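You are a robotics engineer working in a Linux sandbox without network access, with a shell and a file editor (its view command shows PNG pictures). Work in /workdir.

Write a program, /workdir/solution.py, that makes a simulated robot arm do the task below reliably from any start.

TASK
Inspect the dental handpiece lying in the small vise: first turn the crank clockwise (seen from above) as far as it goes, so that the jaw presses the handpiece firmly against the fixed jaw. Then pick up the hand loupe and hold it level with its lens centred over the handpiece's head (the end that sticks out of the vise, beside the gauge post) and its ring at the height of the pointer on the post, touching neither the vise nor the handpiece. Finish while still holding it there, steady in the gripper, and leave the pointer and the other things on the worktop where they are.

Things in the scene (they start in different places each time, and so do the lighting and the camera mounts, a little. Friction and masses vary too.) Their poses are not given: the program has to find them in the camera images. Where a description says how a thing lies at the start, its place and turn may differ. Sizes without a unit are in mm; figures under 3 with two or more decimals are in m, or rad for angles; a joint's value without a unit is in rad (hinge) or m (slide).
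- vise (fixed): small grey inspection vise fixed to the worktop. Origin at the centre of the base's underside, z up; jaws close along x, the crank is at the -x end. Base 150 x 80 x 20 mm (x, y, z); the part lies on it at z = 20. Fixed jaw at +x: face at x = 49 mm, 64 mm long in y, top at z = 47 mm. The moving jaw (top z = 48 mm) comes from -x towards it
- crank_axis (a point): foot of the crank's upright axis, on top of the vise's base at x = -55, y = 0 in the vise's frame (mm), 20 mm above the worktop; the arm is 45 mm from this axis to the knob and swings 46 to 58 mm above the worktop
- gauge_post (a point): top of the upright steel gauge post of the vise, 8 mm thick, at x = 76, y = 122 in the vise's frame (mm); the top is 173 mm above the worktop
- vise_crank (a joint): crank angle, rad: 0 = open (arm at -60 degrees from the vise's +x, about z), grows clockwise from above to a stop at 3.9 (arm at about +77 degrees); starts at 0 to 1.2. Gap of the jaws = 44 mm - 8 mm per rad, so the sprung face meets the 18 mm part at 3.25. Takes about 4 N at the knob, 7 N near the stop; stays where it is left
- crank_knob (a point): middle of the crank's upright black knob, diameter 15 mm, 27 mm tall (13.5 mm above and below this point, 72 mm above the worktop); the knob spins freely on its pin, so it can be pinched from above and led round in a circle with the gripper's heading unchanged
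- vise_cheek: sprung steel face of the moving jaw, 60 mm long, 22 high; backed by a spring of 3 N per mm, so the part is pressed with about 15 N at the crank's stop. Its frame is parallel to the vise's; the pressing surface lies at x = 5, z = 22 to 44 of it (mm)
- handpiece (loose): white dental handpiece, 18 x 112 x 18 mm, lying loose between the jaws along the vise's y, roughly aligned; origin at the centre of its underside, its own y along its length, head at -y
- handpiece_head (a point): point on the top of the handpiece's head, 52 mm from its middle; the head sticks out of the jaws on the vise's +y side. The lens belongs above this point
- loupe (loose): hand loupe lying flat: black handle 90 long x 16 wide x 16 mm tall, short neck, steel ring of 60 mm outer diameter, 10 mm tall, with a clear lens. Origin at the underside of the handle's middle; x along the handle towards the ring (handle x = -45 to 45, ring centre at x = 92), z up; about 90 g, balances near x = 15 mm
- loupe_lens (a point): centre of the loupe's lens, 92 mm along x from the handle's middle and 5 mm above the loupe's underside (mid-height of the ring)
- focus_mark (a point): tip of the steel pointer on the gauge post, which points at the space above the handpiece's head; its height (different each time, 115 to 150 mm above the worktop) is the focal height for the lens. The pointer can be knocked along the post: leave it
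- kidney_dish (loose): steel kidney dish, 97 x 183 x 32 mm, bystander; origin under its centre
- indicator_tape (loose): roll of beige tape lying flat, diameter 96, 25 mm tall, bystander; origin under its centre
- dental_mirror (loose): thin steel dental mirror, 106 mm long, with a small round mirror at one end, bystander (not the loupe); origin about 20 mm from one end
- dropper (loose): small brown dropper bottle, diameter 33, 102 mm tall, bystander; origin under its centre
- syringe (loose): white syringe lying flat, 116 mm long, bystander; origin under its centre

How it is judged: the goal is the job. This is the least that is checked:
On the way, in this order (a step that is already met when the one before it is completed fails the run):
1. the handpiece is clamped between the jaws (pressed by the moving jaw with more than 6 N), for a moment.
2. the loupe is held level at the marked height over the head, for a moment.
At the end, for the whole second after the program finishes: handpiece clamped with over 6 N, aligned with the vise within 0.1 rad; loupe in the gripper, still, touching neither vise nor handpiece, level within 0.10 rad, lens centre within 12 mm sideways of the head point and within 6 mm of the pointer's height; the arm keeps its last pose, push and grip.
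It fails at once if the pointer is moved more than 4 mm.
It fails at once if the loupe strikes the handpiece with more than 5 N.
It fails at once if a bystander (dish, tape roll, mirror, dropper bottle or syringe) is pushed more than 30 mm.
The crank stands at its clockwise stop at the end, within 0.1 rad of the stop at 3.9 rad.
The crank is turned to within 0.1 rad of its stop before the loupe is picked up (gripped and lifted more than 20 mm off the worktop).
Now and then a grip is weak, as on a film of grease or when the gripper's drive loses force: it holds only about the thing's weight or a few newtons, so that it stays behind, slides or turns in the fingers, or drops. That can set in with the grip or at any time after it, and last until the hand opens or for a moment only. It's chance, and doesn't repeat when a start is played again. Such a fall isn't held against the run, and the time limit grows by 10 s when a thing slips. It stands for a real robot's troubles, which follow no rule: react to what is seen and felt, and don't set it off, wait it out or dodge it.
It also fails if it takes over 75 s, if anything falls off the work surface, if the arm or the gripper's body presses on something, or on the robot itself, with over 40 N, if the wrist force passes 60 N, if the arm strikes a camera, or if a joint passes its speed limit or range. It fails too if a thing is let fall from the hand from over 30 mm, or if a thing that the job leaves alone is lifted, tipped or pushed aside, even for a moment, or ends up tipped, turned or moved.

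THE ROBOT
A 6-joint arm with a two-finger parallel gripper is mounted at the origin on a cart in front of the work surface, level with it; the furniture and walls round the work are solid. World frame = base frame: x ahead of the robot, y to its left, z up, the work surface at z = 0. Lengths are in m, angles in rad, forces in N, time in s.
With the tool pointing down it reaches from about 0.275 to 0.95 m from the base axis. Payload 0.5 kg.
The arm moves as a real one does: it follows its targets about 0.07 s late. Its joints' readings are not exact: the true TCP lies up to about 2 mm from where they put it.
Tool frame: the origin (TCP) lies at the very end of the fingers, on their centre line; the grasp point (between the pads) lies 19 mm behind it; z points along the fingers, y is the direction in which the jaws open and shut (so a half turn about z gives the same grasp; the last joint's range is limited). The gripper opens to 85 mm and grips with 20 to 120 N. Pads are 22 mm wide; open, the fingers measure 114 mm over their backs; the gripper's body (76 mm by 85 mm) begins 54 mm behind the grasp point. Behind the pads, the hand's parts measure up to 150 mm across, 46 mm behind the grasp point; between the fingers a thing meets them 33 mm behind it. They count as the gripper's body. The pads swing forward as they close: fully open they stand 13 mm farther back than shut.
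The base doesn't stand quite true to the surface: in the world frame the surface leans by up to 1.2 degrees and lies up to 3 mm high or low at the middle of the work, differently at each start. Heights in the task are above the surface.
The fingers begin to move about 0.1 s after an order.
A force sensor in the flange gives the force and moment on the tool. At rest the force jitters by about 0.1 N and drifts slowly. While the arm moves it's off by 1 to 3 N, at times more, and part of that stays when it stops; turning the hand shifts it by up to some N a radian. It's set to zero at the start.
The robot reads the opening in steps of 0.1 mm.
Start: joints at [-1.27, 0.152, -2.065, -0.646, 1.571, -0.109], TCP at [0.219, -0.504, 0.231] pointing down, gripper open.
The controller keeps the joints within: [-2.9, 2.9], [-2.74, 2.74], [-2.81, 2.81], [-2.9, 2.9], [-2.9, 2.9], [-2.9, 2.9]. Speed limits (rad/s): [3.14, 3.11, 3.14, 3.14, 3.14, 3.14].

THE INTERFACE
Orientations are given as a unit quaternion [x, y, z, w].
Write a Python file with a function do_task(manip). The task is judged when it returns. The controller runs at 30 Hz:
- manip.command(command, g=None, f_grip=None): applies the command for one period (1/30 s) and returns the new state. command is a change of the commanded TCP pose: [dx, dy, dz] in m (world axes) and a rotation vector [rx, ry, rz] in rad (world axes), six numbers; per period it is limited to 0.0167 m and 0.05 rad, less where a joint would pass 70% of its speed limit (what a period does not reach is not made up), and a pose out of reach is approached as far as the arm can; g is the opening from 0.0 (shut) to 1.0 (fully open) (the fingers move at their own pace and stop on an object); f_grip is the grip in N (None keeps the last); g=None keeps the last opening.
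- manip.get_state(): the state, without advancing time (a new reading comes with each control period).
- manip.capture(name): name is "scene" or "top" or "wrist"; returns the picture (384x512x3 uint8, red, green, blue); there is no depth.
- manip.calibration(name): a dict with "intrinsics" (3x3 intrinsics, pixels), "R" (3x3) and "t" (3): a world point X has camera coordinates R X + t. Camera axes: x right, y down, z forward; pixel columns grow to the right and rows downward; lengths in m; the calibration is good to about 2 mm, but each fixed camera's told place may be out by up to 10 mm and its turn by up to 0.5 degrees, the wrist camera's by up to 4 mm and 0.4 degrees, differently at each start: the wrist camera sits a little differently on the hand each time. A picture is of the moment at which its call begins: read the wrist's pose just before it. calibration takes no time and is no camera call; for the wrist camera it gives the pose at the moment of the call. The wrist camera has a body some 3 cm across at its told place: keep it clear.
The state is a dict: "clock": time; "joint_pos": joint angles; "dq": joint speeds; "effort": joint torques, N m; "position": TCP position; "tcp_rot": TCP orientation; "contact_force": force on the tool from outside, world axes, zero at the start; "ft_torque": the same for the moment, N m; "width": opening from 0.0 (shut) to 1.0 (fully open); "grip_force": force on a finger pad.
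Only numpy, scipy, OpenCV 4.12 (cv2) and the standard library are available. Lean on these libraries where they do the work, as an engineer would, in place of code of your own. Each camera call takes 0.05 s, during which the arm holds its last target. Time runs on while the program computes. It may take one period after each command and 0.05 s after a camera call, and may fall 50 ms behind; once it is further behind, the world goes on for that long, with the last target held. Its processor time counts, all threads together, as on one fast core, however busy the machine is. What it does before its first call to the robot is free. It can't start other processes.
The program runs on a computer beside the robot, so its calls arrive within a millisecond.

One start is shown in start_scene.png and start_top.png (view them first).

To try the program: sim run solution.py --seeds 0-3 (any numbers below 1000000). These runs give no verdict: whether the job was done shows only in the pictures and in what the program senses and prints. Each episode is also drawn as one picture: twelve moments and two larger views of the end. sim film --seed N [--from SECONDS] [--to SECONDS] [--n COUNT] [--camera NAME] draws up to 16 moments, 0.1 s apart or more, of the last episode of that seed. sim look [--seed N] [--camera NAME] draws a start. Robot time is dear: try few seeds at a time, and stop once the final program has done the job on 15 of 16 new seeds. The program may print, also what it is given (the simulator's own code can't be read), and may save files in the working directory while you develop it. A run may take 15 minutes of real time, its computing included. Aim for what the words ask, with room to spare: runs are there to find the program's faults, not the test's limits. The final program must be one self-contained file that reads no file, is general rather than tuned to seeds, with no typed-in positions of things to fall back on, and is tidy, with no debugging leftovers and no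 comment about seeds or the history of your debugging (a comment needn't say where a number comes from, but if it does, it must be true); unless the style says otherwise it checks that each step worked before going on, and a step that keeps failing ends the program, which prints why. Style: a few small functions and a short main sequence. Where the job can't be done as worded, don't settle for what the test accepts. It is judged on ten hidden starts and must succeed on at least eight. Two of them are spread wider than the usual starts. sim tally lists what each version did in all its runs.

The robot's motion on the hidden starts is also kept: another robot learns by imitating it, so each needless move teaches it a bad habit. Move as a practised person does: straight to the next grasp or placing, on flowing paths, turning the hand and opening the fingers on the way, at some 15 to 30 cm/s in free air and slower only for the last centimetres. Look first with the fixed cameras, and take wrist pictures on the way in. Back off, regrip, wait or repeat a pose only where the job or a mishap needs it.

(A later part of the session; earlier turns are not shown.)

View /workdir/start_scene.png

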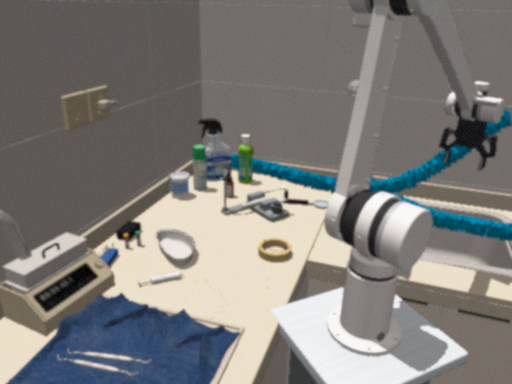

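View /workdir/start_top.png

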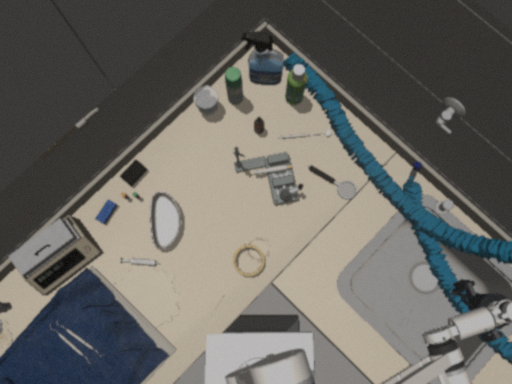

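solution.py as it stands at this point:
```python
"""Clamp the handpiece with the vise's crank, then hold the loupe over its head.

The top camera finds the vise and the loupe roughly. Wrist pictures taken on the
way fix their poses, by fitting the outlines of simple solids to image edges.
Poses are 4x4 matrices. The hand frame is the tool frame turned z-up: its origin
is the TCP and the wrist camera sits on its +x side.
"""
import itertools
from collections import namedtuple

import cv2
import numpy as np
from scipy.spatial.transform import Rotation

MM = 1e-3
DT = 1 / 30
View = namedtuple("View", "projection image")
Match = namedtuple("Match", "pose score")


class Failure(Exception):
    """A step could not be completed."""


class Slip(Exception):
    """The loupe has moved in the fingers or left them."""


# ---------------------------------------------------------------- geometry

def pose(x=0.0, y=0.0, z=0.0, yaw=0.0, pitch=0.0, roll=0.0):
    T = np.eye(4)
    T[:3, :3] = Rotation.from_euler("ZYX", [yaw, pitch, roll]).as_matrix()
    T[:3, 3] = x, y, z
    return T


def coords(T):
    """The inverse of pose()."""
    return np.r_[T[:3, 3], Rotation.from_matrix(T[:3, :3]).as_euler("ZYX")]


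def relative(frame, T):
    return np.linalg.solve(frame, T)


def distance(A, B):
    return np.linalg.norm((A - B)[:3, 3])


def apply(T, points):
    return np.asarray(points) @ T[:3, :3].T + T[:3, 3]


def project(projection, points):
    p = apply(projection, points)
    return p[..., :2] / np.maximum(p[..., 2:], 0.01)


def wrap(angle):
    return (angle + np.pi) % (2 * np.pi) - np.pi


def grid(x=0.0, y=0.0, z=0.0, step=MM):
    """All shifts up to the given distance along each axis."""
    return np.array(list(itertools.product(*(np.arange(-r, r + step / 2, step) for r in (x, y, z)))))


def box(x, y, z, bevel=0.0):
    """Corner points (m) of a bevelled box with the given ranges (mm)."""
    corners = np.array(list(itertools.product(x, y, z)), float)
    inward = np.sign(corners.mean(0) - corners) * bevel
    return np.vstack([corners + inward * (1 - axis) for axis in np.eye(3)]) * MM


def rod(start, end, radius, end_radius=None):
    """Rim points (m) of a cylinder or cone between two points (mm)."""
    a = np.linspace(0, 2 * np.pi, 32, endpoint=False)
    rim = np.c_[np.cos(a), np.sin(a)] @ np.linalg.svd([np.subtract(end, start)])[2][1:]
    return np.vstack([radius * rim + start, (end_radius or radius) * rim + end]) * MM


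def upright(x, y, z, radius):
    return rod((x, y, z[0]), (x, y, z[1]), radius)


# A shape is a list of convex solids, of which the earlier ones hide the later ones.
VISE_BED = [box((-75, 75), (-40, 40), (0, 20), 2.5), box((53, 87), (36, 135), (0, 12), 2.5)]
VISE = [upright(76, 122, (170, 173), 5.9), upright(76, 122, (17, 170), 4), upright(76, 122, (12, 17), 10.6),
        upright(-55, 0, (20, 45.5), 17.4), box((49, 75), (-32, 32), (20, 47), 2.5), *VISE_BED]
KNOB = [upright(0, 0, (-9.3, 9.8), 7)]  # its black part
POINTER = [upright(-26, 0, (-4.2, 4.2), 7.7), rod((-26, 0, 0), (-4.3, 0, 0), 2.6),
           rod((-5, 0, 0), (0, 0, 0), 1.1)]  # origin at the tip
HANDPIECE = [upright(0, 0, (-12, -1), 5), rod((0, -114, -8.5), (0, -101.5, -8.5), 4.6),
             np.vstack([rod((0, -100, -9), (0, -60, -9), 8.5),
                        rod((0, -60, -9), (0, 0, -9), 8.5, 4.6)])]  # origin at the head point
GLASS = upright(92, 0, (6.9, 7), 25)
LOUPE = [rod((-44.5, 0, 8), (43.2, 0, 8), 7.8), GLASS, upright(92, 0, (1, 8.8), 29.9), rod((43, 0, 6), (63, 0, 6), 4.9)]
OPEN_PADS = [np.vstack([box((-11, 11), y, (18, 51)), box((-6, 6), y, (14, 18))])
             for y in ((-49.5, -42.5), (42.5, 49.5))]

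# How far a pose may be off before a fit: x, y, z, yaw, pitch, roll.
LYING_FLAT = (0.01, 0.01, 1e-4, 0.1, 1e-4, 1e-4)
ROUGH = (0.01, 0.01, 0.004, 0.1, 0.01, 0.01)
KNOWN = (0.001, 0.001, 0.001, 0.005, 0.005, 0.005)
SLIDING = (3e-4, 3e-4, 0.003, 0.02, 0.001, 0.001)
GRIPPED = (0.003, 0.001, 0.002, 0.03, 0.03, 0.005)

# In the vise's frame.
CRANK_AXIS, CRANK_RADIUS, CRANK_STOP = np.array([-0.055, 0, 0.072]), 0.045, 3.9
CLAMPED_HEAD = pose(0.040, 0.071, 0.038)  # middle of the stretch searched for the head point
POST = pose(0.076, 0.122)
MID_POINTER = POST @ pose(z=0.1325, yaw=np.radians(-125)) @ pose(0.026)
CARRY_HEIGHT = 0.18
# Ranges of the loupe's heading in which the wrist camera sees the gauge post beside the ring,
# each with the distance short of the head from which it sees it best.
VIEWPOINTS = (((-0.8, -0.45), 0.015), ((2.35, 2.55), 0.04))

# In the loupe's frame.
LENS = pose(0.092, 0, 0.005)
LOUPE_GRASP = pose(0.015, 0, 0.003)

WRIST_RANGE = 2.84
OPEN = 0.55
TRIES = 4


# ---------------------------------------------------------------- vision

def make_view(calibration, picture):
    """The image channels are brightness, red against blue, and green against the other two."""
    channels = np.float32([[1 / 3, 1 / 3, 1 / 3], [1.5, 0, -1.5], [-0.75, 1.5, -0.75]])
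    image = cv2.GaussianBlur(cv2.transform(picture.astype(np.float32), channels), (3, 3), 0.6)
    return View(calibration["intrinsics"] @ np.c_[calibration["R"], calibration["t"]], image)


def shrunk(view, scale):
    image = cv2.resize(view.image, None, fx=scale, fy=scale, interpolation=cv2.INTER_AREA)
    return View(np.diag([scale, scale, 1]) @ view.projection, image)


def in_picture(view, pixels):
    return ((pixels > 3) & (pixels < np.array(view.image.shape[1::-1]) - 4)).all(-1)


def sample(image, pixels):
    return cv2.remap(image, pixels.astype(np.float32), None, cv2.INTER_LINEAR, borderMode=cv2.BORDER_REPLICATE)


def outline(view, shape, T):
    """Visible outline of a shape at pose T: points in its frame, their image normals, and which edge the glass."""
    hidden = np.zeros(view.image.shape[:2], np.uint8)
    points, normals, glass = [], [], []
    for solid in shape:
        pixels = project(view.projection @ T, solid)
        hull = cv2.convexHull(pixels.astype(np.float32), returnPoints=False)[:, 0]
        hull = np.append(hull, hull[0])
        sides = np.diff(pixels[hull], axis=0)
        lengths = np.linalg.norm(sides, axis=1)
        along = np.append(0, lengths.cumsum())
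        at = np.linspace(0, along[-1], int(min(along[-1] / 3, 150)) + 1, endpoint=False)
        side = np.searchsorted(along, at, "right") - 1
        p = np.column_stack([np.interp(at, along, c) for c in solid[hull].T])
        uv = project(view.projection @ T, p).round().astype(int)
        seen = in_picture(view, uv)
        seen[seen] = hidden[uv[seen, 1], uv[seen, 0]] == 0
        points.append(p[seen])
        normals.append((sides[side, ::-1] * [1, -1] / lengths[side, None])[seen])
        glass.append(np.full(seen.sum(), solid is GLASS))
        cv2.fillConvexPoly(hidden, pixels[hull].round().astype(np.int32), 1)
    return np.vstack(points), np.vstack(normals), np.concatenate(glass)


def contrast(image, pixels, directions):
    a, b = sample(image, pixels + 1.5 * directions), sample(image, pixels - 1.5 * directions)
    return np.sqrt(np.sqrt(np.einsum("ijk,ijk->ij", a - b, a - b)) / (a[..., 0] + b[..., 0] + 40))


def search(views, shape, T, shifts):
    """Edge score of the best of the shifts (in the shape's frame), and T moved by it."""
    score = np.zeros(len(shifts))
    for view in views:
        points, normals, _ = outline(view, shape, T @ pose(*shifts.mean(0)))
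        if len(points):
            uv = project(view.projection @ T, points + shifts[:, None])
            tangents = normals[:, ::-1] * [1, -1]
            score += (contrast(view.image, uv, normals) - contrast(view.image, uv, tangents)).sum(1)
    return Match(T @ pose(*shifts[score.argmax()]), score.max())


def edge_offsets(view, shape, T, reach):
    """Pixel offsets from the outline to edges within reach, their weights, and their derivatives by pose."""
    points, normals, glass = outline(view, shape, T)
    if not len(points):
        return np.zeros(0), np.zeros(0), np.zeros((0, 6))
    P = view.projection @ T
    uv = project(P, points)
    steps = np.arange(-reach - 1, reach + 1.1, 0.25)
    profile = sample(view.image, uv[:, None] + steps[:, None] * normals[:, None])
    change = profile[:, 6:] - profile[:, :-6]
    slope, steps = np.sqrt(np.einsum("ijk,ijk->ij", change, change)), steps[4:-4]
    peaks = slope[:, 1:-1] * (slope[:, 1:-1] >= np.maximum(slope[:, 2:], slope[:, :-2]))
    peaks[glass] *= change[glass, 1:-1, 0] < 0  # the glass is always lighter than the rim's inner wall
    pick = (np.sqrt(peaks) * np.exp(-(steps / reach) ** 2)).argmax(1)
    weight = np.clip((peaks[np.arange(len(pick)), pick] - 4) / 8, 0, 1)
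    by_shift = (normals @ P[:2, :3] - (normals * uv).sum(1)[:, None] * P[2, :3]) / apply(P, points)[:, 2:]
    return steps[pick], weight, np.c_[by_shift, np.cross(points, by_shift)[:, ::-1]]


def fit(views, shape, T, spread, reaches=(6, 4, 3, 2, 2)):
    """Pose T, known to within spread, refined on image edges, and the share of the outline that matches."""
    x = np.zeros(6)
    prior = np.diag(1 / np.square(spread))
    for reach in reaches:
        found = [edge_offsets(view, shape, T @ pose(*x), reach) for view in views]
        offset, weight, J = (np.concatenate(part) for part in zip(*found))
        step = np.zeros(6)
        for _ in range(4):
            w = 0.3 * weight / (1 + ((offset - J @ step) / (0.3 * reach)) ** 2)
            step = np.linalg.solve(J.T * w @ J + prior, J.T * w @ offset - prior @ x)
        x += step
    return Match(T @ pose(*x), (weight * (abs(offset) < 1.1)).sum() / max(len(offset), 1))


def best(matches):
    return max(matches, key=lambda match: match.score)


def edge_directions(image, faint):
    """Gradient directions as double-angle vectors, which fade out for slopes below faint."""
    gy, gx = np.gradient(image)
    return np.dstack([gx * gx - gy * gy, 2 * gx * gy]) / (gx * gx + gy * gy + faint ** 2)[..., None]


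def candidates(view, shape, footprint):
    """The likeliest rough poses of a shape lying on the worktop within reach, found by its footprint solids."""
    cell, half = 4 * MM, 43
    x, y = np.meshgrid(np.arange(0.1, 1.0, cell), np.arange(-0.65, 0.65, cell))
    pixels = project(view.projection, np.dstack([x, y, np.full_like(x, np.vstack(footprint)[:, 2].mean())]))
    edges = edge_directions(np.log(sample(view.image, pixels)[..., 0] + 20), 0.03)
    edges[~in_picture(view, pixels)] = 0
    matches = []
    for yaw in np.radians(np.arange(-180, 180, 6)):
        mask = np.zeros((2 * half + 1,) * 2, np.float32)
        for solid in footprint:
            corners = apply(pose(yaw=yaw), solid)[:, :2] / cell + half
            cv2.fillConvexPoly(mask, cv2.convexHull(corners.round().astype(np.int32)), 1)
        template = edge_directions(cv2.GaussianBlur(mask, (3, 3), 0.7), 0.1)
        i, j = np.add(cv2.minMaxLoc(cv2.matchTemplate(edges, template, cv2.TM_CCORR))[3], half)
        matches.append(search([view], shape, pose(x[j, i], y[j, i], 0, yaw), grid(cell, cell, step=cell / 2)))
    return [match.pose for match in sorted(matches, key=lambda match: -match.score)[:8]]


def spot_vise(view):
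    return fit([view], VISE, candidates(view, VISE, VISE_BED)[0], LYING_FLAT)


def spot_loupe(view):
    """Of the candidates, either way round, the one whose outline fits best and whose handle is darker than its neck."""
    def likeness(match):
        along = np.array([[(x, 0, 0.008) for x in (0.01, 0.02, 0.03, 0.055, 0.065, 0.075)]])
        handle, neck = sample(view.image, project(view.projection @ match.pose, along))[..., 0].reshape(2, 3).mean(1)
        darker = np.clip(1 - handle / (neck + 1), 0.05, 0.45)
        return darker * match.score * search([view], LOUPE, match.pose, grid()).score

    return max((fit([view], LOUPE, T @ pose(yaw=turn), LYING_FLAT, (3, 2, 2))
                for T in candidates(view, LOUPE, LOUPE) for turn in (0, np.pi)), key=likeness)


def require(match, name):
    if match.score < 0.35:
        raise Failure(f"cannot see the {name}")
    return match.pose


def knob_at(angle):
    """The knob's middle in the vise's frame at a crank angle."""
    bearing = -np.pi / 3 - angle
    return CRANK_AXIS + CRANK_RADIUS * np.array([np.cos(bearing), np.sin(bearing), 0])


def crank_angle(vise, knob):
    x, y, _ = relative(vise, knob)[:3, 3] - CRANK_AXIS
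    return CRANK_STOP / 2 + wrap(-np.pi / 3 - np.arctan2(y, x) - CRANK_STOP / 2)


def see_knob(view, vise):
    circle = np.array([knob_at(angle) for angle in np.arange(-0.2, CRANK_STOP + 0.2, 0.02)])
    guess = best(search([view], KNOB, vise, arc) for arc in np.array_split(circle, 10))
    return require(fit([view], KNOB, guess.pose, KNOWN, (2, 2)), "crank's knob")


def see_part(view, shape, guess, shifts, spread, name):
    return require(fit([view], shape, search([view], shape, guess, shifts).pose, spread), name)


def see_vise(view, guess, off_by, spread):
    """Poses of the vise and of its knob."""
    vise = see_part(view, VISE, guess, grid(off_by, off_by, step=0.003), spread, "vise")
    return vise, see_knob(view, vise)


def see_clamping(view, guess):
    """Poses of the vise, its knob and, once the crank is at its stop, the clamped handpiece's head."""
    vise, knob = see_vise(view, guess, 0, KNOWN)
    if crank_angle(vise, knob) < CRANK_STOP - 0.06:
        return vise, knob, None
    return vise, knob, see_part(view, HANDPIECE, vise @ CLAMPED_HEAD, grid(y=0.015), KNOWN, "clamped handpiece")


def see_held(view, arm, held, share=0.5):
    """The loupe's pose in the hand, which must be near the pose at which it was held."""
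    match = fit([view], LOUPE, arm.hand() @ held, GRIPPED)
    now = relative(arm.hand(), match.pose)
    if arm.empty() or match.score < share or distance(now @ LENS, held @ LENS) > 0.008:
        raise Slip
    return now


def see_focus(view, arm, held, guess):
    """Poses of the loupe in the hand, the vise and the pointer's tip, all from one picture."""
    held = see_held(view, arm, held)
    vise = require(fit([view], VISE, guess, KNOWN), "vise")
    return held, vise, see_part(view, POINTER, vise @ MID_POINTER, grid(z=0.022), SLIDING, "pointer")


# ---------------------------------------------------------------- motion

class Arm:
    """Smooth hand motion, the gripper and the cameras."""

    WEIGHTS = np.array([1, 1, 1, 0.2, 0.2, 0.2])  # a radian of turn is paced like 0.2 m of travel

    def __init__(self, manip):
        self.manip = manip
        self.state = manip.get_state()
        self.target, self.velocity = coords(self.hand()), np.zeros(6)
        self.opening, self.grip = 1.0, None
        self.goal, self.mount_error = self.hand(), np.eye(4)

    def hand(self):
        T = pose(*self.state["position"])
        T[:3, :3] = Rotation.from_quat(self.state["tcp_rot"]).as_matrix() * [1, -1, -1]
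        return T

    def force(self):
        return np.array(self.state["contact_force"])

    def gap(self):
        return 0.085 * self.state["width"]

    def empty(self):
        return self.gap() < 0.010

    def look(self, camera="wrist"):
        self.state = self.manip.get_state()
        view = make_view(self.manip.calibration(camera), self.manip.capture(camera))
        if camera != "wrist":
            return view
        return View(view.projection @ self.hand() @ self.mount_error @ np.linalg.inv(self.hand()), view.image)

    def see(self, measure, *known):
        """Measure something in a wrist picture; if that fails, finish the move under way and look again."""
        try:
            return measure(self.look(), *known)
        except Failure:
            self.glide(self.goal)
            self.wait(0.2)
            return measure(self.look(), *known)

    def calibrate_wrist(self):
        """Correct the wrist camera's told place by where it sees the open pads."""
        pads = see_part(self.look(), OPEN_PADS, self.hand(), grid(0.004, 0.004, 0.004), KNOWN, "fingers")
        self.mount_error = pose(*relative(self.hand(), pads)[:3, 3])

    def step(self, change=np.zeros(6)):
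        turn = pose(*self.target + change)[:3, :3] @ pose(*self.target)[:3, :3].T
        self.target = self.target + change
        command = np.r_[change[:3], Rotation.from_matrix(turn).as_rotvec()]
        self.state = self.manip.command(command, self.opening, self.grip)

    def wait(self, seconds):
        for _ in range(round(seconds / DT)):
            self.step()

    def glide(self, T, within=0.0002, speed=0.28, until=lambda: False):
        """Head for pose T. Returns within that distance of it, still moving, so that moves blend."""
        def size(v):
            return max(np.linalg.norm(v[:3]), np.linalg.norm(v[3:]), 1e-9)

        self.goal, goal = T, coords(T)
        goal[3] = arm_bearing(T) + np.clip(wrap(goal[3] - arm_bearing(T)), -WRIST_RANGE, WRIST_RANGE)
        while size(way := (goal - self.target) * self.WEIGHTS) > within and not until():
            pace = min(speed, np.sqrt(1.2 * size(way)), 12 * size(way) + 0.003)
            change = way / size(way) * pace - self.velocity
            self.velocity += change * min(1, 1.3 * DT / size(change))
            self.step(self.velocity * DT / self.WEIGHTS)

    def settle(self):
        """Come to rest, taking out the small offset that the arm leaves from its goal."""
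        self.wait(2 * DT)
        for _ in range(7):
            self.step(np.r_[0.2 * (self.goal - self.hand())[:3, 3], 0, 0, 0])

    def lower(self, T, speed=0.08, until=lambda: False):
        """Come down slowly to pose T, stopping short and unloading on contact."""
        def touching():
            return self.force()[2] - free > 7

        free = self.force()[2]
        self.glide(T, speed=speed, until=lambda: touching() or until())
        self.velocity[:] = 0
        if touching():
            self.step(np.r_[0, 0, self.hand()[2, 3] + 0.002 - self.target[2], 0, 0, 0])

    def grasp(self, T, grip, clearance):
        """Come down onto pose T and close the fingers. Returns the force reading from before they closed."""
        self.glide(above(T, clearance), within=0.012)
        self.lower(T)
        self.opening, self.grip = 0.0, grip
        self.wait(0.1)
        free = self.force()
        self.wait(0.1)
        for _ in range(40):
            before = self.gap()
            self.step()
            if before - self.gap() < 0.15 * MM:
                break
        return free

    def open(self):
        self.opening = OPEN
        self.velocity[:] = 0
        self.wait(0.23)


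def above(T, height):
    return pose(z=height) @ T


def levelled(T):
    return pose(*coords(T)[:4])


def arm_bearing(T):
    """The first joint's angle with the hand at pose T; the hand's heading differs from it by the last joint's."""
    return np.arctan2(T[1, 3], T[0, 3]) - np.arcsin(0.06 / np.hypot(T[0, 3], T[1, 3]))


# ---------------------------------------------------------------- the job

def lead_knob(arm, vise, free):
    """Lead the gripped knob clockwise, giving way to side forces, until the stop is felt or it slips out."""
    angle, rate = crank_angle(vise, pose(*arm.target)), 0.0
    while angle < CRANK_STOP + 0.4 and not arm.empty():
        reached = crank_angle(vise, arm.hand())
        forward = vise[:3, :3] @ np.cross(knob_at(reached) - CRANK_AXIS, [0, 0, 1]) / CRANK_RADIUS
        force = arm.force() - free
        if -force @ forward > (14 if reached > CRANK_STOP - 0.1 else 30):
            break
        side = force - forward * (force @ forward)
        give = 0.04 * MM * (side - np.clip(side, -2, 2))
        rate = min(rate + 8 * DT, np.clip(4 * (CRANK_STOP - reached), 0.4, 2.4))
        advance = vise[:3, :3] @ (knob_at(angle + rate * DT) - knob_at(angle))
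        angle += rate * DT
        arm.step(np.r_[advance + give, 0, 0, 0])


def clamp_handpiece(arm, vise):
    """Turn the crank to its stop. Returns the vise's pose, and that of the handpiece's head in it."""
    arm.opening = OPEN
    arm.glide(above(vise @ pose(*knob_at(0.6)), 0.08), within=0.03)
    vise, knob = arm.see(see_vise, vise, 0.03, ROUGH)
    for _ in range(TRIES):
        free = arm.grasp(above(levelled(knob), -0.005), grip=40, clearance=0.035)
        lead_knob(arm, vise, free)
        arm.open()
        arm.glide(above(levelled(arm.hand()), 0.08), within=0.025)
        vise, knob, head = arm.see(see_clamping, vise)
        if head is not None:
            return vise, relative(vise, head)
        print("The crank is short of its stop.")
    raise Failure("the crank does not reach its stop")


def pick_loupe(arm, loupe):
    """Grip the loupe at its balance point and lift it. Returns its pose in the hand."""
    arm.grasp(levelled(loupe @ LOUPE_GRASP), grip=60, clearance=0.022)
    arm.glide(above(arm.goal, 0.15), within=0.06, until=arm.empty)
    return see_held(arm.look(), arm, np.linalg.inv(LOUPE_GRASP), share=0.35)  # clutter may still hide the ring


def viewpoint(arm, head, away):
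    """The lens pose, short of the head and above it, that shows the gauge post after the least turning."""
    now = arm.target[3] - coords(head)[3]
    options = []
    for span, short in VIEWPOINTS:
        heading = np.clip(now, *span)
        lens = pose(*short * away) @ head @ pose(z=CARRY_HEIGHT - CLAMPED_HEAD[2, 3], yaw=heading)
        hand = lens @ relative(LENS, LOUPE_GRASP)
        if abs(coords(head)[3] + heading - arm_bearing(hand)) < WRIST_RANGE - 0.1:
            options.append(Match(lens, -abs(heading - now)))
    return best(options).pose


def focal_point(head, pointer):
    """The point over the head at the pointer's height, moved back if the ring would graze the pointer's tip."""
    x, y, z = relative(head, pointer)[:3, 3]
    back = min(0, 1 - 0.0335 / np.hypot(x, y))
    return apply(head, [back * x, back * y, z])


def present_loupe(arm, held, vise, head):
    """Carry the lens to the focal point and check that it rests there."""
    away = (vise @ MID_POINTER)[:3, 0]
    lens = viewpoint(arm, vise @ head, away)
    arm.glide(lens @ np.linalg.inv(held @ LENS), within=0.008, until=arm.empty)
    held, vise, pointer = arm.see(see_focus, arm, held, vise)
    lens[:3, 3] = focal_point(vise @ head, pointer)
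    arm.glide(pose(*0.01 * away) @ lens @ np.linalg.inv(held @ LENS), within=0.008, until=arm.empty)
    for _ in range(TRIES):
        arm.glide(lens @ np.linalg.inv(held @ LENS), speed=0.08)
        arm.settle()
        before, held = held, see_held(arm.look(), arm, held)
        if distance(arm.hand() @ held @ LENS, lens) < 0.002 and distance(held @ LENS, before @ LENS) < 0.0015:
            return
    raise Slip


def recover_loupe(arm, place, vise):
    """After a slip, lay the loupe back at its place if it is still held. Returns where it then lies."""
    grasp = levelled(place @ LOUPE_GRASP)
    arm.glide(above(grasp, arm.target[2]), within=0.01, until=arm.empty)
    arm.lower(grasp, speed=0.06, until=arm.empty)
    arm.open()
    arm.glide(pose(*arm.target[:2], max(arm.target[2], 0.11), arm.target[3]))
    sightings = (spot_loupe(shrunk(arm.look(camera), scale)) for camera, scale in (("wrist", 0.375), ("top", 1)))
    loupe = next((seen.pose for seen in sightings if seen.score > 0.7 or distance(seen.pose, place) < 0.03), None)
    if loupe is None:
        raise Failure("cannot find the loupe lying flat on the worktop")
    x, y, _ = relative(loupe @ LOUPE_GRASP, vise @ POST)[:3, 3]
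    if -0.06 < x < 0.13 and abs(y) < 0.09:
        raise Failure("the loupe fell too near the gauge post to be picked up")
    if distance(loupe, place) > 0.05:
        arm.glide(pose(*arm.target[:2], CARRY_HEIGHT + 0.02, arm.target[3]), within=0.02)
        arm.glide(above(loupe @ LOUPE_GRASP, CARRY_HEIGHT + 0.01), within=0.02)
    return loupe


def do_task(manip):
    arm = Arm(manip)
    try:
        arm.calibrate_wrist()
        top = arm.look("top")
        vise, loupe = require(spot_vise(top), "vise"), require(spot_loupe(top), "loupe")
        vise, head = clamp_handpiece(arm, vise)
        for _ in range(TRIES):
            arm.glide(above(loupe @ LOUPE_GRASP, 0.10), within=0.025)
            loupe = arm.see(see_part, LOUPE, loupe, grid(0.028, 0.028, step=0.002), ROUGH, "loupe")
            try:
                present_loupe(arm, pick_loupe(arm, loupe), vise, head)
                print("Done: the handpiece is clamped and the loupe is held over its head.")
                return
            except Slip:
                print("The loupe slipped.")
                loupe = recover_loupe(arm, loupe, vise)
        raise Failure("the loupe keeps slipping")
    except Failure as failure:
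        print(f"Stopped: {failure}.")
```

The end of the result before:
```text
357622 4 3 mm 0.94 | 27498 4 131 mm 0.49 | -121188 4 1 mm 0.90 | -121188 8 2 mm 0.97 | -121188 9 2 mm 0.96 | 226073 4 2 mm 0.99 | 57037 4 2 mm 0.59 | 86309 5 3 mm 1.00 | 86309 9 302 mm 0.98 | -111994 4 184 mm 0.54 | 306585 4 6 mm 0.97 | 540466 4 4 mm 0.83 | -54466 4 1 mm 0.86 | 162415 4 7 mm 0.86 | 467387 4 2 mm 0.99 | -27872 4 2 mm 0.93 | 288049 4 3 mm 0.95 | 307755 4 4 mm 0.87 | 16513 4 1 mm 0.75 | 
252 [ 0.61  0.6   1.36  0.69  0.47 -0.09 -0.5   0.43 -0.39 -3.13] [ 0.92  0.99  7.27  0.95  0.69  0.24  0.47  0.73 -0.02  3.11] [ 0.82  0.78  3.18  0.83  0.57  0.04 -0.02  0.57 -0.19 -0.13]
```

```bash
cd /workdir; python - <<'E'
s=open('solution.py').read()
a=s.index('    loupe = next(');b=s.index('    x, y, _ = relative(loupe')
s=s[:a]+'    loupe = next((seen.pose for seen in sightings if seen.score > 0.75), place)\n'+s[b:]
s=s.replace("Returns where it then lies.","Returns where to look for it next.")
open('solution.py','w').write(s)
E
(cat solution.py devwrap.py inj.py; echo "_PLAN={2:(.4,.7),3:(1.15,1.4)}") > dev.py; sim run dev.py --seeds 8; cat solution.py; awk 'length>120' solution.py
```

```text
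seed 8: ran (21.32 s, 1.3 s of it while the program computed)
  peaks (forces smoothed over 0.04 s; joint_speed as a share of its limit): {'wrist_N': 41.86, 'joint_speed': 0.27}
  printed:
    The loupe slipped.
    The loupe slipped.
    Done: the handpiece is clamped and the loupe is held over its head.
    low grip [(4.46, 22.8), (10.71, 0.0), (14.0, 0.0), (14.03, 0.0)] 4
      0.0 wrist OPEN_PADS [-0.5  0.2  1.9 -0.1 -0.  -0.1] 0.49 
      3.1 wrist KNOB [-37.5 -41.6  71.9  -0.    0.    0. ] 1.00 angle 0.125
      7.2 wrist KNOB [-45.2  43.7  71.9  -0.   -0.    0. ] 0.97 angle 3.886
      7.2 wrist HANDPIECE [40.3 70.2 37.7 -0.1  0.   0. ] 0.80 
      8.8 wrist LOUPE [ 519.3 -265.4   -4.1 -102.1    0.3   -0. ] 0.85 
     10.6 wrist LOUPE [76.4  0.8  2.2  0.2  0.1 -0. ] 0.09 lens in vise [-143.5 -436.1   78.4 -114.6   -0.     0.1]
     11.1 wrist LOUPE [ 520.6 -263.9   -0.  -102.6    0.    -0. ] 0.82 
     11.1 wrist LOUPE [ 520.8 -264.    -0.  -102.9    0.    -0. ] 0.80 
     11.1 wrist LOUPE [ 520.1 -265.6   -0.  -100.2    0.    -0. ] 0.68 
     11.4 wrist LOUPE [ 520.5 -263.    -3.4 -102.3    0.3   -0.1] 0.89 
     13.2 wrist LOUPE [76.7  0.1  3.4 -0.5  0.1  0. ] 0.75 lens in vise [-143.7 -432.    78.7 -115.4    0.3   -0. ]
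     14.0 wrist LOUPE [76.8  0.7  3.6 -0.2  0.   0. ] 0.06 lens in vise [ -82.3 -282.5  149.5  -92.2    0.1    0.1]
     14.3 wrist LOUPE [ 151.4  -21.8 -143.6  -18.4    0.1   -0.1] 0.80 lens in vise [ -95.5 -338.2    5.1 -107.5    0.2    0.1]
     14.3 wrist LOUPE [ -24.1   37.2 -143.3  161.2   -0.1    0.1] 0.45 lens in vise [ -39.1 -161.8    5.7   72.1   -0.2   -0.1]
     14.3 wrist LOUPE [ 151.5  -21.4 -143.6  -18.1    0.1   -0.1] 0.79 lens in vise [ -95.1 -338.2    5.1 -107.3    0.2    0.1]
     14.3 wrist LOUPE [ -24.8   36.5 -143.3  161.9   -0.1    0.1] 0.47 lens in vise [ -39.9 -161.1    5.7   72.8   -0.2   -0.1]
     14.3 wrist LOUPE [ 150.1  -23.5 -143.6  -19.7    0.1   -0.1] 0.74 lens in vise [ -97.2 -336.9    5.1 -108.8    0.2    0.1]
     14.3 wrist LOUPE [ -23.8   38.7 -143.3  160.2   -0.1    0.1] 0.43 lens in vise [ -37.6 -162.1    5.7   71.1   -0.2   -0.1]
     14.3 wrist LOUPE [ -23.8   38.7 -143.3  160.2   -0.1    0.1] 0.43 lens in vise [ -37.6 -162.1    5.7   71.1   -0.2   -0.1]
     14.3 wrist LOUPE [ 150.1  -23.5 -143.6  -19.7    0.1   -0.1] 0.74 lens in vise [ -97.2 -336.9    5.1 -108.8    0.2    0.1]
     14.3 wrist LOUPE [-100.4  141.4 -143.2  -55.     0.    -0.2] 0.31 lens in vise [  63.9  -84.     6.2 -144.1    0.2   -0. ]
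     14.3 wrist LOUPE [-203.8  295.6 -143.1  122.1   -0.     0.2] 0.36 lens in vise [216.5  21.8   6.9  33.   -0.2   0. ]
     14.3 wrist LOUPE [-189.    73.4 -142.9  172.5   -0.1    0.1] 0.49 lens in vise [-5.4  3.6  6.2 83.4 -0.2 -0.2]
     14.3 wrist LOUPE [  -9.8   51.1 -143.3   -6.7    0.1   -0.1] 0.27 lens in vise [ -25.  -175.9    5.7  -95.9    0.2    0.2]
     14.3 wrist LOUPE [ -97.7  138.7 -143.2  -63.     0.    -0.2] 0.34 lens in vise [  61.2  -86.7    6.2 -152.1    0.2   -0. ]
     14.3 wrist LOUPE [-182.3  298.7 -143.1  119.5   -0.     0.2] 0.36 lens in vise [219.9   0.3   6.9  30.3  -0.2   0. ]
     14.3 wrist LOUPE [-185.7   67.  -142.9  141.7   -0.1    0.1] 0.54 lens in vise [-11.8   0.2   6.2  52.5  -0.2  -0.1]
     14.3 wrist LOUPE [ -41.4  -44.  -143.1  -36.6    0.1   -0.1] 0.27 lens in vise [-120.6 -145.7    5.5 -125.8    0.2    0.1]
     15.6 wrist LOUPE [ 535.5 -157.    -4.5  -95.2    0.1   -0. ] 0.85 
     17.4 wrist LOUPE [76.1  0.1  3.1 -0.5  0.3 -0. ] 0.76 lens in vise [ -94.  -336.9   78.8 -108.3    0.2    0.1]
     19.0 wrist LOUPE [76.   0.3  2.9 -0.5  0.4 -0. ] 0.76 lens in vise [ 28.8  44.  180.7 -48.   -0.1   0.3]
     19.0 wrist POINTER [  61.1  100.7  132.5 -125.1    0.    -0. ] 0.62 
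     20.0 wrist LOUPE [76.1  0.2  2.9 -0.5  0.5 -0. ] 0.76 lens in vise [ 40.4  69.7 133.5 -46.1  -0.2   0.1]
    log 540466
seed 8 drawn, picture: /workdir/pics/film_28_8.png
1 run
"""Clamp the handpiece with the vise's crank, then hold the loupe over its head.

The top camera finds the vise and the loupe roughly. Wrist pictures taken on the
way fix their poses, by fitting the outlines of simple solids to image edges.
Poses are 4x4 matrices. The hand frame is the tool frame turned z-up: its origin
is the TCP and the wrist camera sits on its +x side.
"""
import itertools
from collections import namedtuple

import cv2
import numpy as np
from scipy.spatial.transform import Rotation

MM = 1e-3
DT = 1 / 30
View = namedtuple("View", "projection image")
Match = namedtuple("Match", "pose score")


class Failure(Exception):
    """A step could not be completed."""


class Slip(Exception):
    """The loupe has moved in the fingers or left them."""


# ---------------------------------------------------------------- geometry

def pose(x=0.0, y=0.0, z=0.0, yaw=0.0, pitch=0.0, roll=0.0):
    T = np.eye(4)
    T[:3, :3] = Rotation.from_euler("ZYX", [yaw, pitch, roll]).as_matrix()
    T[:3, 3] = x, y, z
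    return T


def coords(T):
    """The inverse of pose()."""
    return np.r_[T[:3, 3], Rotation.from_matrix(T[:3, :3]).as_euler("ZYX")]


def relative(frame, T):
    return np.linalg.solve(frame, T)


def distance(A, B):
    return np.linalg.norm((A - B)[:3, 3])


def apply(T, points):
    return np.asarray(points) @ T[:3, :3].T + T[:3, 3]


def project(projection, points):
    p = apply(projection, points)
    return p[..., :2] / np.maximum(p[..., 2:], 0.01)


def wrap(angle):
    return (angle + np.pi) % (2 * np.pi) - np.pi


def grid(x=0.0, y=0.0, z=0.0, step=MM):
    """All shifts up to the given distance along each axis."""
    return np.array(list(itertools.product(*(np.arange(-r, r + step / 2, step) for r in (x, y, z)))))


def box(x, y, z, bevel=0.0):
    """Corner points (m) of a bevelled box with the given ranges (mm)."""
    corners = np.array(list(itertools.product(x, y, z)), float)
    inward = np.sign(corners.mean(0) - corners) * bevel
    return np.vstack([corners + inward * (1 - axis) for axis in np.eye(3)]) * MM


def rod(start, end, radius, end_radius=None):
    """Rim points (m) of a cylinder or cone between two points (mm)."""
    a = np.linspace(0, 2 * np.pi, 32, endpoint=False)
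    rim = np.c_[np.cos(a), np.sin(a)] @ np.linalg.svd([np.subtract(end, start)])[2][1:]
    return np.vstack([radius * rim + start, (end_radius or radius) * rim + end]) * MM


def upright(x, y, z, radius):
    return rod((x, y, z[0]), (x, y, z[1]), radius)


# A shape is a list of convex solids, of which the earlier ones hide the later ones.
VISE_BED = [box((-75, 75), (-40, 40), (0, 20), 2.5), box((53, 87), (36, 135), (0, 12), 2.5)]
VISE = [upright(76, 122, (170, 173), 5.9), upright(76, 122, (17, 170), 4), upright(76, 122, (12, 17), 10.6),
        upright(-55, 0, (20, 45.5), 17.4), box((49, 75), (-32, 32), (20, 47), 2.5), *VISE_BED]
KNOB = [upright(0, 0, (-9.3, 9.8), 7)]  # its black part
POINTER = [upright(-26, 0, (-4.2, 4.2), 7.7), rod((-26, 0, 0), (-4.3, 0, 0), 2.6),
           rod((-5, 0, 0), (0, 0, 0), 1.1)]  # origin at the tip
HANDPIECE = [upright(0, 0, (-12, -1), 5), rod((0, -114, -8.5), (0, -101.5, -8.5), 4.6),
             np.vstack([rod((0, -100, -9), (0, -60, -9), 8.5),
                        rod((0, -60, -9), (0, 0, -9), 8.5, 4.6)])]  # origin at the head point
GLASS = upright(92, 0, (6.9, 7), 25)
LOUPE = [rod((-44.5, 0, 8), (43.2, 0, 8), 7.8), GLASS, upright(92, 0, (1, 8.8), 29.9), rod((43, 0, 6), (63, 0, 6), 4.9)]
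OPEN_PADS = [np.vstack([box((-11, 11), y, (18, 51)), box((-6, 6), y, (14, 18))])
             for y in ((-49.5, -42.5), (42.5, 49.5))]

# How far a pose may be off before a fit: x, y, z, yaw, pitch, roll.
LYING_FLAT = (0.01, 0.01, 1e-4, 0.1, 1e-4, 1e-4)
ROUGH = (0.01, 0.01, 0.004, 0.1, 0.01, 0.01)
KNOWN = (0.001, 0.001, 0.001, 0.005, 0.005, 0.005)
SLIDING = (3e-4, 3e-4, 0.003, 0.02, 0.001, 0.001)
GRIPPED = (0.003, 0.001, 0.002, 0.03, 0.03, 0.005)

# In the vise's frame.
CRANK_AXIS, CRANK_RADIUS, CRANK_STOP = np.array([-0.055, 0, 0.072]), 0.045, 3.9
CLAMPED_HEAD = pose(0.040, 0.071, 0.038)  # middle of the stretch searched for the head point
POST = pose(0.076, 0.122)
MID_POINTER = POST @ pose(z=0.1325, yaw=np.radians(-125)) @ pose(0.026)
CARRY_HEIGHT = 0.18
# Ranges of the loupe's heading in which the wrist camera sees the gauge post beside the ring,
# each with the distance short of the head from which it sees it best.
VIEWPOINTS = (((-0.8, -0.45), 0.015), ((2.35, 2.55), 0.04))

# In the loupe's frame.
LENS = pose(0.092, 0, 0.005)
LOUPE_GRASP = pose(0.015, 0, 0.003)

WRIST_RANGE = 2.84
OPEN = 0.55
TRIES = 4


# ---------------------------------------------------------------- vision

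def make_view(calibration, picture):
    """The image channels are brightness, red against blue, and green against the other two."""
    channels = np.float32([[1 / 3, 1 / 3, 1 / 3], [1.5, 0, -1.5], [-0.75, 1.5, -0.75]])
    image = cv2.GaussianBlur(cv2.transform(picture.astype(np.float32), channels), (3, 3), 0.6)
    return View(calibration["intrinsics"] @ np.c_[calibration["R"], calibration["t"]], image)


def shrunk(view, scale):
    image = cv2.resize(view.image, None, fx=scale, fy=scale, interpolation=cv2.INTER_AREA)
    return View(np.diag([scale, scale, 1]) @ view.projection, image)


def in_picture(view, pixels):
    return ((pixels > 3) & (pixels < np.array(view.image.shape[1::-1]) - 4)).all(-1)


def sample(image, pixels):
    return cv2.remap(image, pixels.astype(np.float32), None, cv2.INTER_LINEAR, borderMode=cv2.BORDER_REPLICATE)


def outline(view, shape, T):
    """Visible outline of a shape at pose T: points in its frame, their image normals, and which edge the glass."""
    hidden = np.zeros(view.image.shape[:2], np.uint8)
    points, normals, glass = [], [], []
    for solid in shape:
        pixels = project(view.projection @ T, solid)
        hull = cv2.convexHull(pixels.astype(np.float32), returnPoints=False)[:, 0]
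        hull = np.append(hull, hull[0])
        sides = np.diff(pixels[hull], axis=0)
        lengths = np.linalg.norm(sides, axis=1)
        along = np.append(0, lengths.cumsum())
        at = np.linspace(0, along[-1], int(min(along[-1] / 3, 150)) + 1, endpoint=False)
        side = np.searchsorted(along, at, "right") - 1
        p = np.column_stack([np.interp(at, along, c) for c in solid[hull].T])
        uv = project(view.projection @ T, p).round().astype(int)
        seen = in_picture(view, uv)
        seen[seen] = hidden[uv[seen, 1], uv[seen, 0]] == 0
        points.append(p[seen])
        normals.append((sides[side, ::-1] * [1, -1] / lengths[side, None])[seen])
        glass.append(np.full(seen.sum(), solid is GLASS))
        cv2.fillConvexPoly(hidden, pixels[hull].round().astype(np.int32), 1)
    return np.vstack(points), np.vstack(normals), np.concatenate(glass)


def contrast(image, pixels, directions):
    a, b = sample(image, pixels + 1.5 * directions), sample(image, pixels - 1.5 * directions)
    return np.sqrt(np.sqrt(np.einsum("ijk,ijk->ij", a - b, a - b)) / (a[..., 0] + b[..., 0] + 40))


def search(views, shape, T, shifts):
    """Edge score of the best of the shifts (in the shape's frame), and T moved by it."""
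    score = np.zeros(len(shifts))
    for view in views:
        points, normals, _ = outline(view, shape, T @ pose(*shifts.mean(0)))
        if len(points):
            uv = project(view.projection @ T, points + shifts[:, None])
            tangents = normals[:, ::-1] * [1, -1]
            score += (contrast(view.image, uv, normals) - contrast(view.image, uv, tangents)).sum(1)
    return Match(T @ pose(*shifts[score.argmax()]), score.max())


def edge_offsets(view, shape, T, reach):
    """Pixel offsets from the outline to edges within reach, their weights, and their derivatives by pose."""
    points, normals, glass = outline(view, shape, T)
    if not len(points):
        return np.zeros(0), np.zeros(0), np.zeros((0, 6))
    P = view.projection @ T
    uv = project(P, points)
    steps = np.arange(-reach - 1, reach + 1.1, 0.25)
    profile = sample(view.image, uv[:, None] + steps[:, None] * normals[:, None])
    change = profile[:, 6:] - profile[:, :-6]
    slope, steps = np.sqrt(np.einsum("ijk,ijk->ij", change, change)), steps[4:-4]
    peaks = slope[:, 1:-1] * (slope[:, 1:-1] >= np.maximum(slope[:, 2:], slope[:, :-2]))
    peaks[glass] *= change[glass, 1:-1, 0] < 0  # the glass is always lighter than the rim's inner wall
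    pick = (np.sqrt(peaks) * np.exp(-(steps / reach) ** 2)).argmax(1)
    weight = np.clip((peaks[np.arange(len(pick)), pick] - 4) / 8, 0, 1)
    by_shift = (normals @ P[:2, :3] - (normals * uv).sum(1)[:, None] * P[2, :3]) / apply(P, points)[:, 2:]
    return steps[pick], weight, np.c_[by_shift, np.cross(points, by_shift)[:, ::-1]]


def fit(views, shape, T, spread, reaches=(6, 4, 3, 2, 2)):
    """Pose T, known to within spread, refined on image edges, and the share of the outline that matches."""
    x = np.zeros(6)
    prior = np.diag(1 / np.square(spread))
    for reach in reaches:
        found = [edge_offsets(view, shape, T @ pose(*x), reach) for view in views]
        offset, weight, J = (np.concatenate(part) for part in zip(*found))
        step = np.zeros(6)
        for _ in range(4):
            w = 0.3 * weight / (1 + ((offset - J @ step) / (0.3 * reach)) ** 2)
            step = np.linalg.solve(J.T * w @ J + prior, J.T * w @ offset - prior @ x)
        x += step
    return Match(T @ pose(*x), (weight * (abs(offset) < 1.1)).sum() / max(len(offset), 1))


def best(matches):
    return max(matches, key=lambda match: match.score)


def edge_directions(image, faint):
    """Gradient directions as double-angle vectors, which fade out for slopes below faint."""
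    gy, gx = np.gradient(image)
    return np.dstack([gx * gx - gy * gy, 2 * gx * gy]) / (gx * gx + gy * gy + faint ** 2)[..., None]


def candidates(view, shape, footprint):
    """The likeliest rough poses of a shape lying on the worktop within reach, found by its footprint solids."""
    cell, half = 4 * MM, 43
    x, y = np.meshgrid(np.arange(0.1, 1.0, cell), np.arange(-0.65, 0.65, cell))
    pixels = project(view.projection, np.dstack([x, y, np.full_like(x, np.vstack(footprint)[:, 2].mean())]))
    edges = edge_directions(np.log(sample(view.image, pixels)[..., 0] + 20), 0.03)
    edges[~in_picture(view, pixels)] = 0
    matches = []
    for yaw in np.radians(np.arange(-180, 180, 6)):
        mask = np.zeros((2 * half + 1,) * 2, np.float32)
        for solid in footprint:
            corners = apply(pose(yaw=yaw), solid)[:, :2] / cell + half
            cv2.fillConvexPoly(mask, cv2.convexHull(corners.round().astype(np.int32)), 1)
        template = edge_directions(cv2.GaussianBlur(mask, (3, 3), 0.7), 0.1)
        i, j = np.add(cv2.minMaxLoc(cv2.matchTemplate(edges, template, cv2.TM_CCORR))[3], half)
        matches.append(search([view], shape, pose(x[j, i], y[j, i], 0, yaw), grid(cell, cell, step=cell / 2)))
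    return [match.pose for match in sorted(matches, key=lambda match: -match.score)[:8]]


def spot_vise(view):
    return fit([view], VISE, candidates(view, VISE, VISE_BED)[0], LYING_FLAT)


def spot_loupe(view):
    """Of the candidates, either way round, the one whose outline fits best and whose handle is darker than its neck."""
    def likeness(match):
        along = np.array([[(x, 0, 0.008) for x in (0.01, 0.02, 0.03, 0.055, 0.065, 0.075)]])
        handle, neck = sample(view.image, project(view.projection @ match.pose, along))[..., 0].reshape(2, 3).mean(1)
        darker = np.clip(1 - handle / (neck + 1), 0.05, 0.45)
        return darker * match.score * search([view], LOUPE, match.pose, grid()).score

    return max((fit([view], LOUPE, T @ pose(yaw=turn), LYING_FLAT, (3, 2, 2))
                for T in candidates(view, LOUPE, LOUPE) for turn in (0, np.pi)), key=likeness)


def require(match, name):
    if match.score < 0.35:
        raise Failure(f"cannot see the {name}")
    return match.pose


def knob_at(angle):
    """The knob's middle in the vise's frame at a crank angle."""
    bearing = -np.pi / 3 - angle
    return CRANK_AXIS + CRANK_RADIUS * np.array([np.cos(bearing), np.sin(bearing), 0])


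def crank_angle(vise, knob):
    x, y, _ = relative(vise, knob)[:3, 3] - CRANK_AXIS
    return CRANK_STOP / 2 + wrap(-np.pi / 3 - np.arctan2(y, x) - CRANK_STOP / 2)


def see_knob(view, vise):
    circle = np.array([knob_at(angle) for angle in np.arange(-0.2, CRANK_STOP + 0.2, 0.02)])
    guess = best(search([view], KNOB, vise, arc) for arc in np.array_split(circle, 10))
    return require(fit([view], KNOB, guess.pose, KNOWN, (2, 2)), "crank's knob")


def see_part(view, shape, guess, shifts, spread, name):
    return require(fit([view], shape, search([view], shape, guess, shifts).pose, spread), name)


def see_vise(view, guess, off_by, spread):
    """Poses of the vise and of its knob."""
    vise = see_part(view, VISE, guess, grid(off_by, off_by, step=0.003), spread, "vise")
    return vise, see_knob(view, vise)


def see_clamping(view, guess):
    """Poses of the vise, its knob and, once the crank is at its stop, the clamped handpiece's head."""
    vise, knob = see_vise(view, guess, 0, KNOWN)
    if crank_angle(vise, knob) < CRANK_STOP - 0.06:
        return vise, knob, None
    return vise, knob, see_part(view, HANDPIECE, vise @ CLAMPED_HEAD, grid(y=0.015), KNOWN, "clamped handpiece")


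def see_held(view, arm, held, share=0.5):
    """The loupe's pose in the hand, which must be near the pose at which it was held."""
    match = fit([view], LOUPE, arm.hand() @ held, GRIPPED)
    now = relative(arm.hand(), match.pose)
    if arm.empty() or match.score < share or distance(now @ LENS, held @ LENS) > 0.008:
        raise Slip
    return now


def see_focus(view, arm, held, guess):
    """Poses of the loupe in the hand, the vise and the pointer's tip, all from one picture."""
    held = see_held(view, arm, held)
    vise = require(fit([view], VISE, guess, KNOWN), "vise")
    return held, vise, see_part(view, POINTER, vise @ MID_POINTER, grid(z=0.022), SLIDING, "pointer")


# ---------------------------------------------------------------- motion

class Arm:
    """Smooth hand motion, the gripper and the cameras."""

    WEIGHTS = np.array([1, 1, 1, 0.2, 0.2, 0.2])  # a radian of turn is paced like 0.2 m of travel

    def __init__(self, manip):
        self.manip = manip
        self.state = manip.get_state()
        self.target, self.velocity = coords(self.hand()), np.zeros(6)
        self.opening, self.grip = 1.0, None
        self.goal, self.mount_error = self.hand(), np.eye(4)

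    def hand(self):
        T = pose(*self.state["position"])
        T[:3, :3] = Rotation.from_quat(self.state["tcp_rot"]).as_matrix() * [1, -1, -1]
        return T

    def force(self):
        return np.array(self.state["contact_force"])

    def gap(self):
        return 0.085 * self.state["width"]

    def empty(self):
        return self.gap() < 0.010

    def look(self, camera="wrist"):
        self.state = self.manip.get_state()
        view = make_view(self.manip.calibration(camera), self.manip.capture(camera))
        if camera != "wrist":
            return view
        return View(view.projection @ self.hand() @ self.mount_error @ np.linalg.inv(self.hand()), view.image)

    def see(self, measure, *known):
        """Measure something in a wrist picture; if that fails, finish the move under way and look again."""
        try:
            return measure(self.look(), *known)
        except Failure:
            self.glide(self.goal)
            self.wait(0.2)
            return measure(self.look(), *known)

    def calibrate_wrist(self):
        """Correct the wrist camera's told place by where it sees the open pads."""
        pads = see_part(self.look(), OPEN_PADS, self.hand(), grid(0.004, 0.004, 0.004), KNOWN, "fingers")
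        self.mount_error = pose(*relative(self.hand(), pads)[:3, 3])

    def step(self, change=np.zeros(6)):
        turn = pose(*self.target + change)[:3, :3] @ pose(*self.target)[:3, :3].T
        self.target = self.target + change
        command = np.r_[change[:3], Rotation.from_matrix(turn).as_rotvec()]
        self.state = self.manip.command(command, self.opening, self.grip)

    def wait(self, seconds):
        for _ in range(round(seconds / DT)):
            self.step()

    def glide(self, T, within=0.0002, speed=0.28, until=lambda: False):
        """Head for pose T. Returns within that distance of it, still moving, so that moves blend."""
        def size(v):
            return max(np.linalg.norm(v[:3]), np.linalg.norm(v[3:]), 1e-9)

        self.goal, goal = T, coords(T)
        goal[3] = arm_bearing(T) + np.clip(wrap(goal[3] - arm_bearing(T)), -WRIST_RANGE, WRIST_RANGE)
        while size(way := (goal - self.target) * self.WEIGHTS) > within and not until():
            pace = min(speed, np.sqrt(1.2 * size(way)), 12 * size(way) + 0.003)
            change = way / size(way) * pace - self.velocity
            self.velocity += change * min(1, 1.3 * DT / size(change))
            self.step(self.velocity * DT / self.WEIGHTS)

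    def settle(self):
        """Come to rest, taking out the small offset that the arm leaves from its goal."""
        self.wait(2 * DT)
        for _ in range(7):
            self.step(np.r_[0.2 * (self.goal - self.hand())[:3, 3], 0, 0, 0])

    def lower(self, T, speed=0.08, until=lambda: False):
        """Come down slowly to pose T, stopping short and unloading on contact."""
        def touching():
            return self.force()[2] - free > 7

        free = self.force()[2]
        self.glide(T, speed=speed, until=lambda: touching() or until())
        self.velocity[:] = 0
        if touching():
            self.step(np.r_[0, 0, self.hand()[2, 3] + 0.002 - self.target[2], 0, 0, 0])

    def grasp(self, T, grip, clearance):
        """Come down onto pose T and close the fingers. Returns the force reading from before they closed."""
        self.glide(above(T, clearance), within=0.012)
        self.lower(T)
        self.opening, self.grip = 0.0, grip
        self.wait(0.1)
        free = self.force()
        self.wait(0.1)
        for _ in range(40):
            before = self.gap()
            self.step()
            if before - self.gap() < 0.15 * MM:
                break
        return free

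    def open(self):
        self.opening = OPEN
        self.velocity[:] = 0
        self.wait(0.23)


def above(T, height):
    return pose(z=height) @ T


def levelled(T):
    return pose(*coords(T)[:4])


def arm_bearing(T):
    """The first joint's angle with the hand at pose T; the hand's heading differs from it by the last joint's."""
    return np.arctan2(T[1, 3], T[0, 3]) - np.arcsin(0.06 / np.hypot(T[0, 3], T[1, 3]))


# ---------------------------------------------------------------- the job

def lead_knob(arm, vise, free):
    """Lead the gripped knob clockwise, giving way to side forces, until the stop is felt or it slips out."""
    angle, rate = crank_angle(vise, pose(*arm.target)), 0.0
    while angle < CRANK_STOP + 0.4 and not arm.empty():
        reached = crank_angle(vise, arm.hand())
        forward = vise[:3, :3] @ np.cross(knob_at(reached) - CRANK_AXIS, [0, 0, 1]) / CRANK_RADIUS
        force = arm.force() - free
        if -force @ forward > (14 if reached > CRANK_STOP - 0.1 else 30):
            break
        side = force - forward * (force @ forward)
        give = 0.04 * MM * (side - np.clip(side, -2, 2))
        rate = min(rate + 8 * DT, np.clip(4 * (CRANK_STOP - reached), 0.4, 2.4))
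        advance = vise[:3, :3] @ (knob_at(angle + rate * DT) - knob_at(angle))
        angle += rate * DT
        arm.step(np.r_[advance + give, 0, 0, 0])


def clamp_handpiece(arm, vise):
    """Turn the crank to its stop. Returns the vise's pose, and that of the handpiece's head in it."""
    arm.opening = OPEN
    arm.glide(above(vise @ pose(*knob_at(0.6)), 0.08), within=0.03)
    vise, knob = arm.see(see_vise, vise, 0.03, ROUGH)
    for _ in range(TRIES):
        free = arm.grasp(above(levelled(knob), -0.005), grip=40, clearance=0.035)
        lead_knob(arm, vise, free)
        arm.open()
        arm.glide(above(levelled(arm.hand()), 0.08), within=0.025)
        vise, knob, head = arm.see(see_clamping, vise)
        if head is not None:
            return vise, relative(vise, head)
        print("The crank is short of its stop.")
    raise Failure("the crank does not reach its stop")


def pick_loupe(arm, loupe):
    """Grip the loupe at its balance point and lift it. Returns its pose in the hand."""
    arm.grasp(levelled(loupe @ LOUPE_GRASP), grip=60, clearance=0.022)
    arm.glide(above(arm.goal, 0.15), within=0.06, until=arm.empty)
    return see_held(arm.look(), arm, np.linalg.inv(LOUPE_GRASP), share=0.35)  # clutter may still hide the ring


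def viewpoint(arm, head, away):
    """The lens pose, short of the head and above it, that shows the gauge post after the least turning."""
    now = arm.target[3] - coords(head)[3]
    options = []
    for span, short in VIEWPOINTS:
        heading = np.clip(now, *span)
        lens = pose(*short * away) @ head @ pose(z=CARRY_HEIGHT - CLAMPED_HEAD[2, 3], yaw=heading)
        hand = lens @ relative(LENS, LOUPE_GRASP)
        if abs(coords(head)[3] + heading - arm_bearing(hand)) < WRIST_RANGE - 0.1:
            options.append(Match(lens, -abs(heading - now)))
    return best(options).pose


def focal_point(head, pointer):
    """The point over the head at the pointer's height, moved back if the ring would graze the pointer's tip."""
    x, y, z = relative(head, pointer)[:3, 3]
    back = min(0, 1 - 0.0335 / np.hypot(x, y))
    return apply(head, [back * x, back * y, z])


def present_loupe(arm, held, vise, head):
    """Carry the lens to the focal point and check that it rests there."""
    away = (vise @ MID_POINTER)[:3, 0]
    lens = viewpoint(arm, vise @ head, away)
    arm.glide(lens @ np.linalg.inv(held @ LENS), within=0.008, until=arm.empty)
    held, vise, pointer = arm.see(see_focus, arm, held, vise)
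    lens[:3, 3] = focal_point(vise @ head, pointer)
    arm.glide(pose(*0.01 * away) @ lens @ np.linalg.inv(held @ LENS), within=0.008, until=arm.empty)
    for _ in range(TRIES):
        arm.glide(lens @ np.linalg.inv(held @ LENS), speed=0.08)
        arm.settle()
        before, held = held, see_held(arm.look(), arm, held)
        if distance(arm.hand() @ held @ LENS, lens) < 0.002 and distance(held @ LENS, before @ LENS) < 0.0015:
            return
    raise Slip


def recover_loupe(arm, place, vise):
    """After a slip, lay the loupe back at its place if it is still held. Returns where to look for it next."""
    grasp = levelled(place @ LOUPE_GRASP)
    arm.glide(above(grasp, arm.target[2]), within=0.01, until=arm.empty)
    arm.lower(grasp, speed=0.06, until=arm.empty)
    arm.open()
    arm.glide(pose(*arm.target[:2], max(arm.target[2], 0.11), arm.target[3]))
    sightings = (spot_loupe(shrunk(arm.look(camera), scale)) for camera, scale in (("wrist", 0.375), ("top", 1)))
    loupe = next((seen.pose for seen in sightings if seen.score > 0.75), place)
    x, y, _ = relative(loupe @ LOUPE_GRASP, vise @ POST)[:3, 3]
    if -0.06 < x < 0.13 and abs(y) < 0.09:
        raise Failure("the loupe fell too near the gauge post to be picked up")
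    if distance(loupe, place) > 0.05:
        arm.glide(pose(*arm.target[:2], CARRY_HEIGHT + 0.02, arm.target[3]), within=0.02)
        arm.glide(above(loupe @ LOUPE_GRASP, CARRY_HEIGHT + 0.01), within=0.02)
    return loupe


def do_task(manip):
    arm = Arm(manip)
    try:
        arm.calibrate_wrist()
        top = arm.look("top")
        vise, loupe = require(spot_vise(top), "vise"), require(spot_loupe(top), "loupe")
        vise, head = clamp_handpiece(arm, vise)
        for _ in range(TRIES):
            arm.glide(above(loupe @ LOUPE_GRASP, 0.10), within=0.025)
            loupe = arm.see(see_part, LOUPE, loupe, grid(0.028, 0.028, step=0.002), ROUGH, "loupe")
            try:
                present_loupe(arm, pick_loupe(arm, loupe), vise, head)
                print("Done: the handpiece is clamped and the loupe is held over its head.")
                return
            except Slip:
                print("The loupe slipped.")
                loupe = recover_loupe(arm, loupe, vise)
        raise Failure("the loupe keeps slipping")
    except Failure as failure:
        print(f"Stopped: {failure}.")
```

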